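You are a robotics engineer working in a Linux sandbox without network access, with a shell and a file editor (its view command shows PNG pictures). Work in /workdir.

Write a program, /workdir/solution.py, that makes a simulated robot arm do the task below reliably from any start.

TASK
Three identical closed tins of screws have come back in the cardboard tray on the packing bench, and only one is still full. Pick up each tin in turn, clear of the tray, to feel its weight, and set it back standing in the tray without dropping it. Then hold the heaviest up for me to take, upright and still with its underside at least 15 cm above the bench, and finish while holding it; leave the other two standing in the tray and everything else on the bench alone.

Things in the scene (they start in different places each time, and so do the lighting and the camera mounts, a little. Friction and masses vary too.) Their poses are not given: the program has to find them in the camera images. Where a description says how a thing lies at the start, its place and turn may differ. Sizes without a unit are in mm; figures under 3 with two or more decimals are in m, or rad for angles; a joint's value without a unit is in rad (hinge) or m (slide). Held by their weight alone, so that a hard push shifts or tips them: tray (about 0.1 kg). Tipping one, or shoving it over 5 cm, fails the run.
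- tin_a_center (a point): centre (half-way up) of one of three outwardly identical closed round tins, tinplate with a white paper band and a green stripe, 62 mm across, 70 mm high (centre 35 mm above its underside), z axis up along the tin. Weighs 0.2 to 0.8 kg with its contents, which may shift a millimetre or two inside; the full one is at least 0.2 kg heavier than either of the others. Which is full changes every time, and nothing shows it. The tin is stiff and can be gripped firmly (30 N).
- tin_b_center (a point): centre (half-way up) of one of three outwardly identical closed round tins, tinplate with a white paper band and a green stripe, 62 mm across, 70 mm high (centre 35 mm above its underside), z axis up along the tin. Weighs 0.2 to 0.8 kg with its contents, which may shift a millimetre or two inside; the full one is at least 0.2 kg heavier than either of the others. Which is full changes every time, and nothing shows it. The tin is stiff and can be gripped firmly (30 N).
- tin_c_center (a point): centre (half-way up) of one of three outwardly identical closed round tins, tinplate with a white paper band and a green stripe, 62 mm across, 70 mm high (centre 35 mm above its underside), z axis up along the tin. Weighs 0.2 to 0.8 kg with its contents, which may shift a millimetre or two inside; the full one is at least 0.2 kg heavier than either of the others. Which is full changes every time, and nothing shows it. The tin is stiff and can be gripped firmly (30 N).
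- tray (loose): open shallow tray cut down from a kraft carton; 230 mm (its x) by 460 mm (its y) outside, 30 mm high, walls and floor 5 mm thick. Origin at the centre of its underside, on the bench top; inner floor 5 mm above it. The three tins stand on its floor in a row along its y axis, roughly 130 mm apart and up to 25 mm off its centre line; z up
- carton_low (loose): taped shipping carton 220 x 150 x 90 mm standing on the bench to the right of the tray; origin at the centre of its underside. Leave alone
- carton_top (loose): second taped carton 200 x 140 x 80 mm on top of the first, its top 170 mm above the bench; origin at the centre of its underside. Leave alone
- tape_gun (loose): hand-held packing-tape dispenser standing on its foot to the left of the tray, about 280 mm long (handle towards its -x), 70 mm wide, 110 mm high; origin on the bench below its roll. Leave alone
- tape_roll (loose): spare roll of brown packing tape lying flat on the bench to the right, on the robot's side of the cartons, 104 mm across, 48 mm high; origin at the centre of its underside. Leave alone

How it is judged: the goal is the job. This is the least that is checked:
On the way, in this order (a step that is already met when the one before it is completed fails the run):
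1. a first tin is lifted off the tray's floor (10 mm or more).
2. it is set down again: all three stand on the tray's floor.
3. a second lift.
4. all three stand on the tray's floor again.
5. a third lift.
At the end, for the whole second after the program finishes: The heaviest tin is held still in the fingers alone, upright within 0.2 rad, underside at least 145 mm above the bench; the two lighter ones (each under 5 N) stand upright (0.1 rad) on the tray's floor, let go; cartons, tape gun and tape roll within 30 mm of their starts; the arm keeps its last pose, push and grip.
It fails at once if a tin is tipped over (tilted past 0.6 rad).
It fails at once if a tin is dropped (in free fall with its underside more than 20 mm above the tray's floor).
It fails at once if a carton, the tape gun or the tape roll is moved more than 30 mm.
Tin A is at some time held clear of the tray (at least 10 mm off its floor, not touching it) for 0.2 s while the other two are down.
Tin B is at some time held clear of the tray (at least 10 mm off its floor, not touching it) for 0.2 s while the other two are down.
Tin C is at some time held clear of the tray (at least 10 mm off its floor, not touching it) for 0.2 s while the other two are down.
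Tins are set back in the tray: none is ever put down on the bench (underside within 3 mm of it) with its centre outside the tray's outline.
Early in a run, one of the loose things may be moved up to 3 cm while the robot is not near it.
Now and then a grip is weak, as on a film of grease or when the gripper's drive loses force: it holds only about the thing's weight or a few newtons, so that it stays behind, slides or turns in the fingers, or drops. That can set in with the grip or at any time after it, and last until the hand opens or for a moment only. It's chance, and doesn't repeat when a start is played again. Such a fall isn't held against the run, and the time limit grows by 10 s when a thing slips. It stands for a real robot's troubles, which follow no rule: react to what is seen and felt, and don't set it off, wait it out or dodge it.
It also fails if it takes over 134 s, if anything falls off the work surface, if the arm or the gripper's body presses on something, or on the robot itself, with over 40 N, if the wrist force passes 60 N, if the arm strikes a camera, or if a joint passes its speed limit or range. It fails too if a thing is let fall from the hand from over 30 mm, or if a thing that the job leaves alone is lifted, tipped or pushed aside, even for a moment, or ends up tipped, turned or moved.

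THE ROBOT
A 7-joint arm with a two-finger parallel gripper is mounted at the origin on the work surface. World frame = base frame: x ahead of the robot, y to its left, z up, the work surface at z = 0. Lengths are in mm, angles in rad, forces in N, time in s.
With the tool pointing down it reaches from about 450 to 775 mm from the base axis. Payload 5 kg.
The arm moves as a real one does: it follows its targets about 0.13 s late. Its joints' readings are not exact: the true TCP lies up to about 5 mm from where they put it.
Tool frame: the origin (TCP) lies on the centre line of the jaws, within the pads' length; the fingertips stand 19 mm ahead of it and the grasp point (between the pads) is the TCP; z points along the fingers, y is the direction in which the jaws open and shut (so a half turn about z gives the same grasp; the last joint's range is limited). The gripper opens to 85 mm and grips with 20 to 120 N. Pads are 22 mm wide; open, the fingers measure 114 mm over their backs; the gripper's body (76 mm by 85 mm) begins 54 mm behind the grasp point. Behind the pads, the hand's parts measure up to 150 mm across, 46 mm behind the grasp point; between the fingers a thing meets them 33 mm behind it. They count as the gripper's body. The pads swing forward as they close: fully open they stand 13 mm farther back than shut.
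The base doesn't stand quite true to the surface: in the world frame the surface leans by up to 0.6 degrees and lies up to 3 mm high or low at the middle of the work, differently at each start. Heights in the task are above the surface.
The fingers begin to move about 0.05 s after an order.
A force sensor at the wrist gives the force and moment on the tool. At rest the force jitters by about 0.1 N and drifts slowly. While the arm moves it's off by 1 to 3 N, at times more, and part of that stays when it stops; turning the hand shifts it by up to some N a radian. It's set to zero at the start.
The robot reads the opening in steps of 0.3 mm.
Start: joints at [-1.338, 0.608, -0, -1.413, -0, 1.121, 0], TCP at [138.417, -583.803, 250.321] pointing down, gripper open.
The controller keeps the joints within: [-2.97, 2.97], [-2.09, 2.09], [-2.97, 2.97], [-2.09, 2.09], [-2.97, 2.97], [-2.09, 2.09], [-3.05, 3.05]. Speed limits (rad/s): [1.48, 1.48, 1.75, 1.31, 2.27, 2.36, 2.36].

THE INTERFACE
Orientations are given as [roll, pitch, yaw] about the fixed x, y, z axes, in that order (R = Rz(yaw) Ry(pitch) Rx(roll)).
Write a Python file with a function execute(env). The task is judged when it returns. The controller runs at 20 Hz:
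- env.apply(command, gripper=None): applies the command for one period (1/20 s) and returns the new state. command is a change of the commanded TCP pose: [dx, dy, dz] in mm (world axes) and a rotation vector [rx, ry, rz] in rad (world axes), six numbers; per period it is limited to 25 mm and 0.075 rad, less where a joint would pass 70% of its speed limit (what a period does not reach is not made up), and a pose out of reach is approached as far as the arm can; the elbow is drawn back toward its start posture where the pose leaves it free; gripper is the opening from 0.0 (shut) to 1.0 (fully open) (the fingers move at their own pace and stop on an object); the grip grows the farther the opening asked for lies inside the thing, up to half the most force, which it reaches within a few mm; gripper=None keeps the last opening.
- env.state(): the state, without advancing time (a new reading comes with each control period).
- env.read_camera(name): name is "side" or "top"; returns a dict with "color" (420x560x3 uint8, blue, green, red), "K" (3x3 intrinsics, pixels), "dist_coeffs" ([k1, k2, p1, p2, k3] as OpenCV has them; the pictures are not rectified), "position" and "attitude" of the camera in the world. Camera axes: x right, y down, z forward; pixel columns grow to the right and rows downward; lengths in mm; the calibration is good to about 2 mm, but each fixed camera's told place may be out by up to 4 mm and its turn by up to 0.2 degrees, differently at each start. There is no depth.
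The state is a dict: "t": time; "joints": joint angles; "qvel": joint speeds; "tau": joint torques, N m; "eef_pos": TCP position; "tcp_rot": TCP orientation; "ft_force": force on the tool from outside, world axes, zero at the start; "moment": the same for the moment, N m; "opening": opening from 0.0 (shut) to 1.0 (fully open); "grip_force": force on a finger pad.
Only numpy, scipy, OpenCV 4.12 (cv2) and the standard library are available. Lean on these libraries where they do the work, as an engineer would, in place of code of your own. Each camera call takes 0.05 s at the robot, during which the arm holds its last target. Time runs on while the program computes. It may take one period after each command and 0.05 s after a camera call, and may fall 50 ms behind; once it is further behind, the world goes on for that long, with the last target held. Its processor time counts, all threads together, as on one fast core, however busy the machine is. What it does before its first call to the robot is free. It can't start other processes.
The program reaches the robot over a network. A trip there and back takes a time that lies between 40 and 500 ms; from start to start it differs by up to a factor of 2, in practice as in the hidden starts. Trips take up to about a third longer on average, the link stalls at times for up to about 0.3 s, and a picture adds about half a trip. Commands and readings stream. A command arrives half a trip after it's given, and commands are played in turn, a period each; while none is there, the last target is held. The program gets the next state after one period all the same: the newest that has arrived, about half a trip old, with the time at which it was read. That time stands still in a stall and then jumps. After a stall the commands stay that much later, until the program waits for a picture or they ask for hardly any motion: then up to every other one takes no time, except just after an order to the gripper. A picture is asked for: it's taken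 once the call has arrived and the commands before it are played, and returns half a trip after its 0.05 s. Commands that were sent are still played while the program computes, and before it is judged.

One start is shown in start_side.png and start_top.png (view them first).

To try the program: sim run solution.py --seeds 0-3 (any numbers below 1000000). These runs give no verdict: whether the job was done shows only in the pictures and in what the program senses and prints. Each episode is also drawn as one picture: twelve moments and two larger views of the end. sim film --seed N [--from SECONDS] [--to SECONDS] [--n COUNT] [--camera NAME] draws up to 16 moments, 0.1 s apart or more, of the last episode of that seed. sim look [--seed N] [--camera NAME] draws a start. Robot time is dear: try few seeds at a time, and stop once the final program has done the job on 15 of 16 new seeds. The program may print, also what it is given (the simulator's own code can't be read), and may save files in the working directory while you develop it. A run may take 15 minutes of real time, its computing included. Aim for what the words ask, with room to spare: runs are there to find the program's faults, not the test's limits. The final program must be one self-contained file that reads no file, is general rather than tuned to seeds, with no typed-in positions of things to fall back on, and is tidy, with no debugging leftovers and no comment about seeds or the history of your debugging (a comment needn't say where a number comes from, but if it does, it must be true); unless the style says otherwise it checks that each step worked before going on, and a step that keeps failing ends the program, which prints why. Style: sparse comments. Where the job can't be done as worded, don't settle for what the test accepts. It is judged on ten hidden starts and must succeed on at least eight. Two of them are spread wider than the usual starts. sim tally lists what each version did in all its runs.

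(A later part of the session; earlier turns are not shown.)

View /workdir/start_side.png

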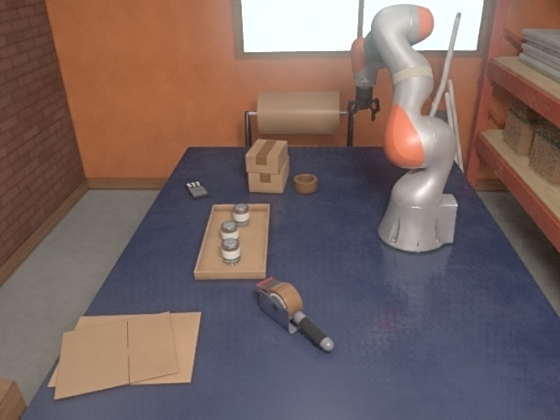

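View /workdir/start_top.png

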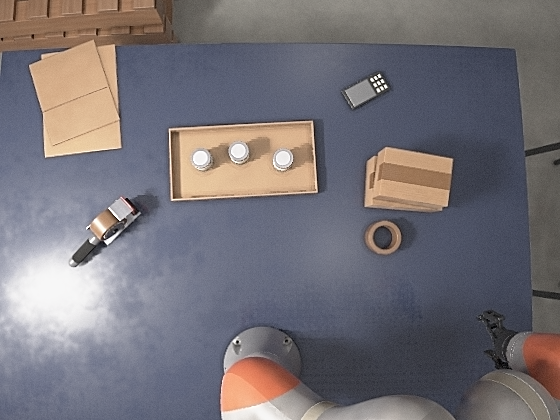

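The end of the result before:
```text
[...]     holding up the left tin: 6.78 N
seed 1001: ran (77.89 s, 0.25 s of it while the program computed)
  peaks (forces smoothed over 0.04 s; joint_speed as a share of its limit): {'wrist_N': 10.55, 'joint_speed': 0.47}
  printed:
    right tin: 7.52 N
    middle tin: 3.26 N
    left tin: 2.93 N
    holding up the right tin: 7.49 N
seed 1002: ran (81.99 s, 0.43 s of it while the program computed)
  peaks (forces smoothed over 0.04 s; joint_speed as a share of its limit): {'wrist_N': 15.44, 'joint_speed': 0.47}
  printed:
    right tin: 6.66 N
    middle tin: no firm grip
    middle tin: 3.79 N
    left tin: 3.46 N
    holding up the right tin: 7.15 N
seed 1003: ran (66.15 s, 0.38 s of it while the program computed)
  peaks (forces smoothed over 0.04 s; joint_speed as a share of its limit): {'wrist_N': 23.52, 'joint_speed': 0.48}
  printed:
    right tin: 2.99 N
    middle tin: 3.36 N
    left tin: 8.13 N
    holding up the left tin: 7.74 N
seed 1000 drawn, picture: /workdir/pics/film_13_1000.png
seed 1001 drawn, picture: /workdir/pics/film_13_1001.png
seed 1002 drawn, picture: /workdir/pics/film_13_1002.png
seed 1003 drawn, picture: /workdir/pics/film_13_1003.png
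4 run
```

```bash
cd /workdir; sim run solution.py --seeds 1004-1009; cat > m.py <<'E'
import cv2,numpy as np,glob,sys
T=[]
for s in range(int(sys.argv[1]),int(sys.argv[2])+1):
    im=cv2.imread(sorted(glob.glob(f'pics/film_*_{s}.png'))[-1]); a=im[700:1080,740:1060].copy(); b=im[730:1110,120:540]
    t=np.hstack([b,a]); cv2.putText(t,str(s),(5,25),0,.9,(0,255,255),2); T.append(t)
while len(T)%2: T.append(T[0]*0)
cv2.imwrite('z.png',np.vstack([np.hstack(T[i:i+2]) for i in range(0,len(T),2)]))
E
python3 m.py 1000 1009
```

View /workdir/z.png

```text
seed 1004: ran (71.69 s, 0.3 s of it while the program computed)
  peaks (forces smoothed over 0.04 s; joint_speed as a share of its limit): {'wrist_N': 14.0, 'joint_speed': 0.47}
  printed:
    right tin: 3.14 N
    middle tin: 3.48 N
    left tin: 7.12 N
    holding up the left tin: 6.99 N
seed 1005: ran (74.75 s, 0.23 s of it while the program computed)
  peaks (forces smoothed over 0.04 s; joint_speed as a share of its limit): {'wrist_N': 14.81, 'joint_speed': 0.44}
  printed:
    right tin: 2.64 N
    middle tin: 7.78 N
    left tin: 3.24 N
    holding up the middle tin: 7.59 N
seed 1006: ran (85.65 s, 0.46 s of it while the program computed)
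  peaks (forces smoothed over 0.04 s; joint_speed as a share of its limit): {'wrist_N': 13.86, 'joint_speed': 0.48}
  printed:
    right tin: 6.78 N
    middle tin: 3.84 N
    left tin: no firm grip
    left tin: 3.21 N
    holding up the right tin: 6.92 N
seed 1007: ran (65.26 s, 0.42 s of it while the program computed)
  peaks (forces smoothed over 0.04 s; joint_speed as a share of its limit): {'wrist_N': 13.9, 'joint_speed': 0.48}
  printed:
    right tin: 2.95 N
    middle tin: 6.58 N
    left tin: 3.46 N
    holding up the middle tin: 6.46 N
seed 1008: ran (85.29 s, 0.57 s of it while the program computed)
  peaks (forces smoothed over 0.04 s; joint_speed as a share of its limit): {'wrist_N': 13.23, 'joint_speed': 0.46}
  printed:
    right tin: no firm grip
    right tin: 6.74 N
    middle tin: 2.57 N
    left tin: 2.20 N
    holding up the right tin: 6.71 N
seed 1009: ran (116.47 s, 0.63 s of it while the program computed)
  peaks (forces smoothed over 0.04 s; joint_speed as a share of its limit): {'wrist_N': 24.98, 'joint_speed': 0.49}
  printed:
    right tin: it slipped while being weighed
    right tin: 7.11 N
    middle tin: 3.79 N
    left tin: 3.59 N
    right tin: it is not held securely
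    holding up the right tin: 7.19 N
seed 1004 drawn, picture: /workdir/pics/film_19_1004.png
seed 1005 drawn, picture: /workdir/pics/film_19_1005.png
seed 1006 drawn, picture: /workdir/pics/film_19_1006.png
seed 1007 drawn, picture: /workdir/pics/film_19_1007.png
seed 1008 drawn, picture: /workdir/pics/film_19_1008.png
seed 1009 drawn, picture: /workdir/pics/film_19_1009.png
6 run
```

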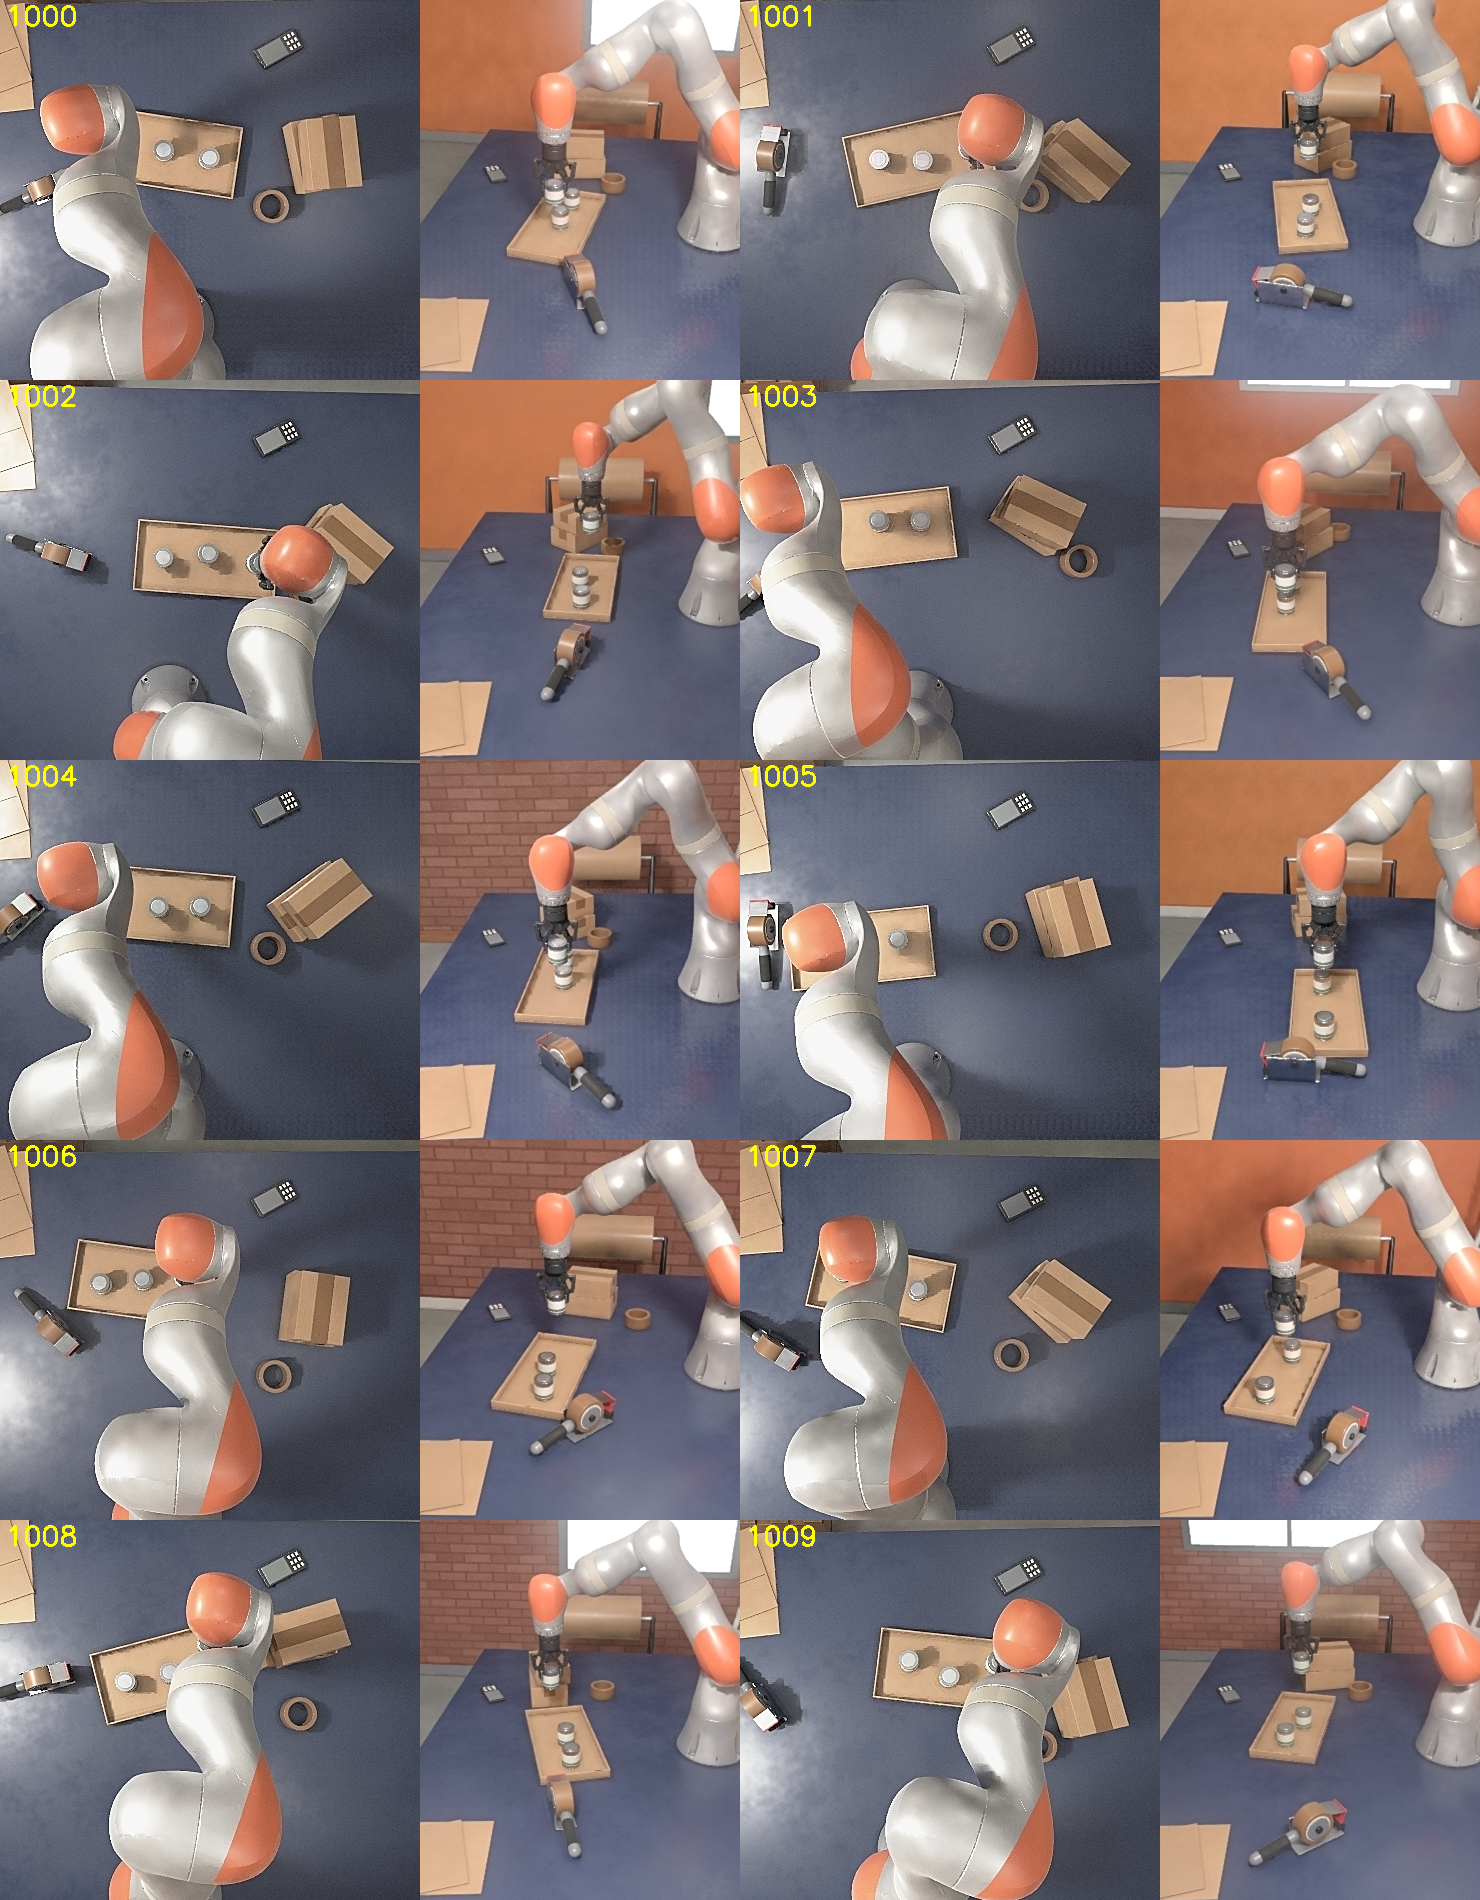

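```bash
cd /workdir; sim film --seed 1009 --from 83 --to 98 --n 16 --camera side; sim run solution.py --seeds 1010-1015; python3 m.py 1010 1015; cp $(ls -t pics/part_*_1009.png | head -1) z2.png
```

View /workdir/z.png

View /workdir/z2.png

```text
picture: /workdir/pics/part_1_1009.png
seed 1010: ran (65.63 s, 0.46 s of it while the program computed)
  peaks (forces smoothed over 0.04 s; joint_speed as a share of its limit): {'wrist_N': 33.21, 'joint_speed': 0.44}
  printed:
    right tin: 3.72 N
    middle tin: 3.23 N
    left tin: 7.42 N
    holding up the left tin: 7.10 N
seed 1011: ran (65.83 s, 0.37 s of it while the program computed)
  peaks (forces smoothed over 0.04 s; joint_speed as a share of its limit): {'wrist_N': 28.76, 'joint_speed': 0.46}
  printed:
    right tin: 6.46 N
    middle tin: 3.83 N
    left tin: 2.35 N
    holding up the right tin: 6.42 N
seed 1012: ran (67.7 s, 0.47 s of it while the program computed)
  peaks (forces smoothed over 0.04 s; joint_speed as a share of its limit): {'wrist_N': 12.89, 'joint_speed': 0.46}
  printed:
    right tin: 3.17 N
    middle tin: 3.04 N
    left tin: 6.85 N
    holding up the left tin: 6.52 N
seed 1013: ran (70.55 s, 0.28 s of it while the program computed)
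  peaks (forces smoothed over 0.04 s; joint_speed as a share of its limit): {'wrist_N': 14.57, 'joint_speed': 0.46}
  printed:
    right tin: 3.52 N
    middle tin: 3.90 N
    left tin: 7.41 N
    holding up the left tin: 7.03 N
seed 1014: ran (71.28 s, 0.35 s of it while the program computed)
  peaks (forces smoothed over 0.04 s; joint_speed as a share of its limit): {'wrist_N': 13.32, 'joint_speed': 0.44}
  printed:
    right tin: 6.90 N
    middle tin: 2.61 N
    left tin: 3.77 N
    holding up the right tin: 7.34 N
seed 1015: ran (66.87 s, 0.15 s of it while the program computed)
  peaks (forces smoothed over 0.04 s; joint_speed as a share of its limit): {'wrist_N': 14.91, 'joint_speed': 0.49}
  printed:
    right tin: 2.71 N
    middle tin: 2.62 N
    left tin: 7.12 N
    holding up the left tin: 7.47 N
seed 1010 drawn, picture: /workdir/pics/film_25_1010.png
seed 1011 drawn, picture: /workdir/pics/film_25_1011.png
seed 1012 drawn, picture: /workdir/pics/film_25_1012.png
seed 1013 drawn, picture: /workdir/pics/film_25_1013.png
seed 1014 drawn, picture: /workdir/pics/film_25_1014.png
seed 1015 drawn, picture: /workdir/pics/film_25_1015.png
6 run
```

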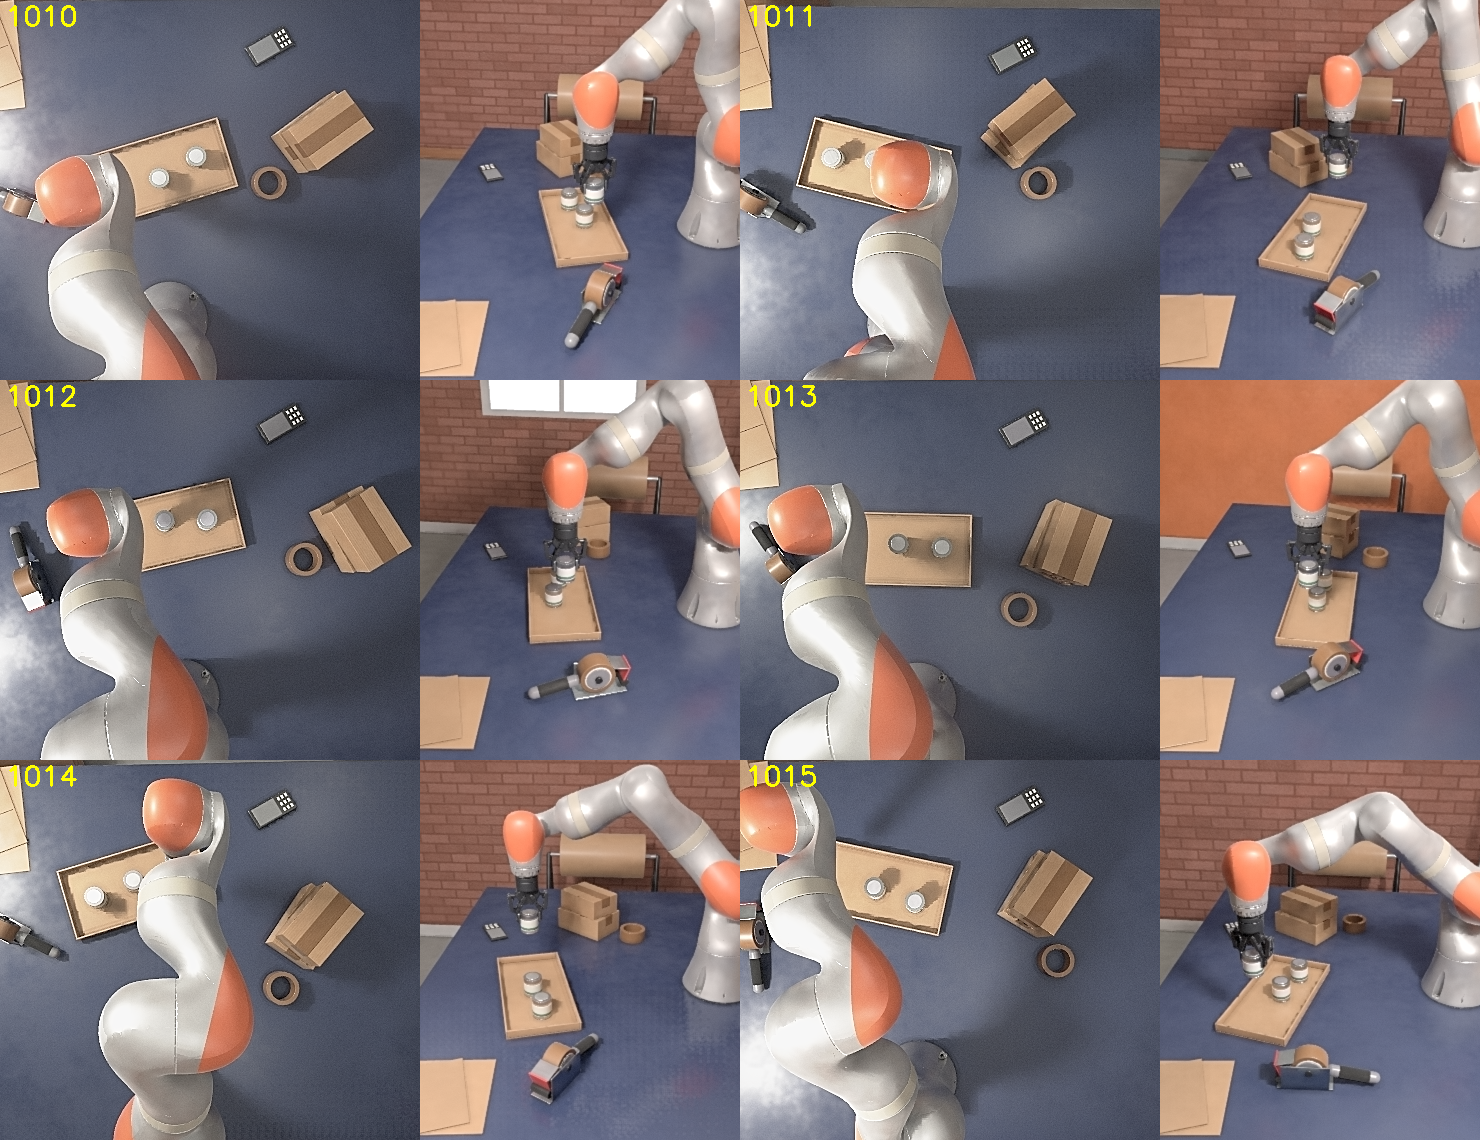

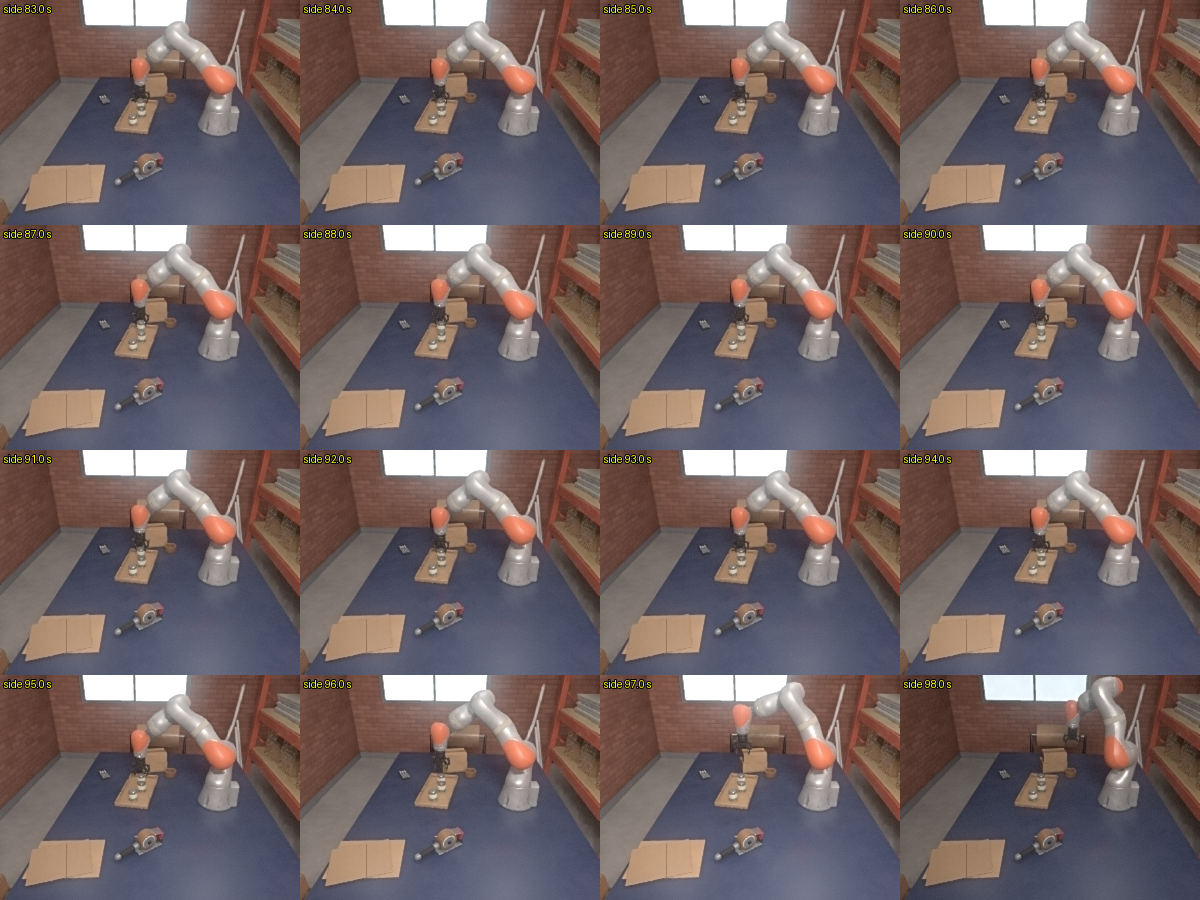

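```bash
cd /workdir; sim tally; grep -n "#" solution.py; rm -rf dev.py exp.py inj.py fric.py wrap.py probe.py vis.py vis2.py v.py t.py an.py m.py z.png z2.png data looks __pycache__; ls
```

```text
version 1, probe.py: 1 runs, on seeds 0; peak wrist force 0 N, highest fall 0 mm, largest shift of a thing to be left alone 0 mm
version 2, exp.py: 1 runs, on seeds 10; peak wrist force 60 N, highest fall 0 mm, largest shift of a thing to be left alone 7 mm
version 3, exp.py: 1 runs, on seeds 11; peak wrist force 27 N, highest fall 1 mm, largest shift of a thing to be left alone 8 mm
version 4, dev.py: 1 runs, on seeds 41; peak wrist force 47 N, highest fall 1 mm, largest shift of a thing to be left alone 6 mm
version 5, dev.py: 3 runs, on seeds 13,16,25; peak wrist force 20 N, highest fall 0 mm, largest shift of a thing to be left alone 174 mm
version 6, dev.py: 1 runs, on seeds 22; peak wrist force 54 N, highest fall 105 mm, largest shift of a thing to be left alone 201 mm
version 7, dev.py: 1 runs, on seeds 14; peak wrist force 13 N, highest fall 7 mm, largest shift of a thing to be left alone 174 mm
version 8, solution.py as it stands: 16 runs, on seeds 1000-1015; peak wrist force 33 N, highest fall 2 mm, largest shift of a thing to be left alone 174 mm
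11:LAG_STEPS = 16  # periods from an order to its reading, on a slow link
16:BAND_Z = 60.0  # top edge of the paper band
21:WEIGH_LIFT = 30.0  # clears the tray's rim
27:GRIP_STIFFNESS = 3100.0  # N per unit of opening
29:CLEAR_GAP = 1.2  # N by which the full tin must lead
169:        self.pictures = {}  # those taken since the last order
287:    band: np.ndarray = None  # find_band's result when it was last seen standing at xy
288:    trim: np.ndarray = field(default_factory=lambda: np.zeros(2))  # from xy to its felt centre
300:        self.along = None  # unit vector along the row
301:        self.sideways = None  # unit vector across the side camera's view
302:        self.unloaded = None  # wrist reading just before the grip
303:        self.gripped_band = np.full(2, np.nan)  # find_band's result for the last tin gripped
350:        # The side camera errs independently, so part of the disagreement is the top camera's.
374:            # The hand may hide the tins behind this one.
391:        # The last grip showed where a tin centred in the jaws appears.
473:        # An unseen band (NaN) leaves the verdict to the forces.
pics
solution.py
start_side.png
start_top.png
```

```bash
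cd /workdir; mkdir -p /tmp/c; for s in $(seq 1000 1015); do p=$(sim look --seed $s --camera side | awk '{print $2}'); mv $p /tmp/c/$s.png; done; python3 - <<'E'
import cv2,numpy as np,glob
T=[]
for s in range(1000,1016):
    a=cv2.imread(f'/tmp/c/{s}.png'); b=cv2.resize(cv2.imread(glob.glob(f'pics/film_*_{s}.png')[0])[675:1125,600:1200],(560,420),interpolation=cv2.INTER_AREA)
    a,b=(cv2.GaussianBlur(x[...,2].astype(np.float32),None,.7)[120:390,150:400] for x in (a,b)); b*=np.median(a)/np.median(b)
    t=cv2.resize(np.dstack([a,a,b]).clip(0,255).astype(np.uint8),None,fx=1.7,fy=1.7); cv2.putText(t,str(s),(5,25),0,.8,(0,255,255),2); T.append(t)
cv2.imwrite('/tmp/c/z.png',np.vstack([np.hstack(T[i:i+4]) for i in range(0,16,4)]))
E
```

View /tmp/c/z.png

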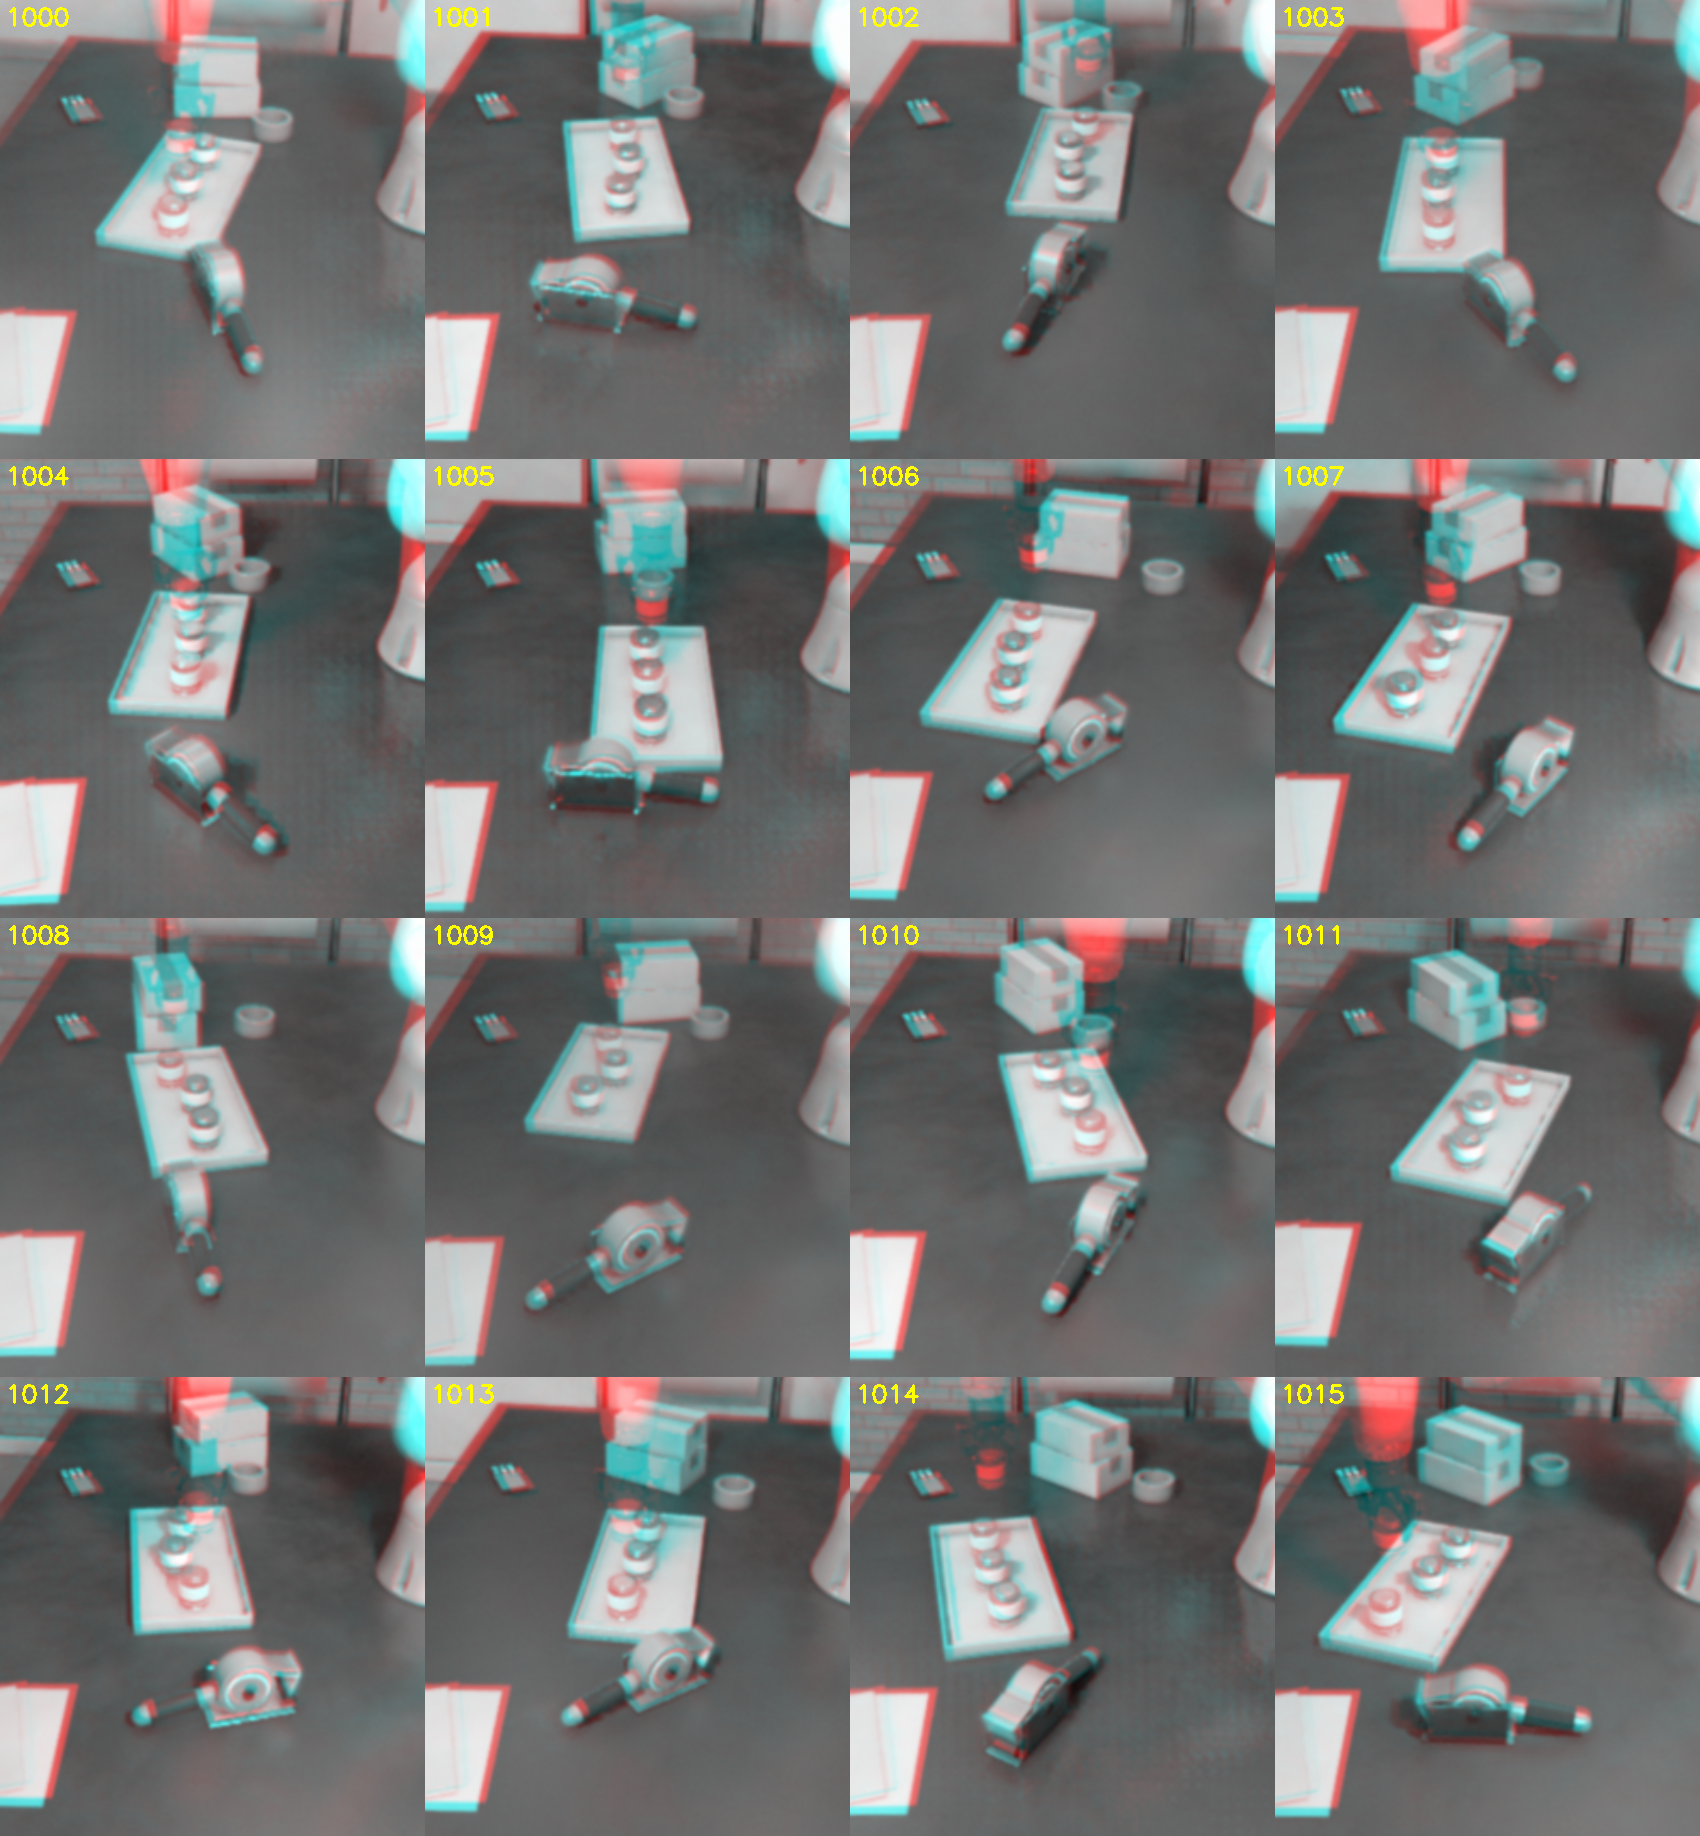

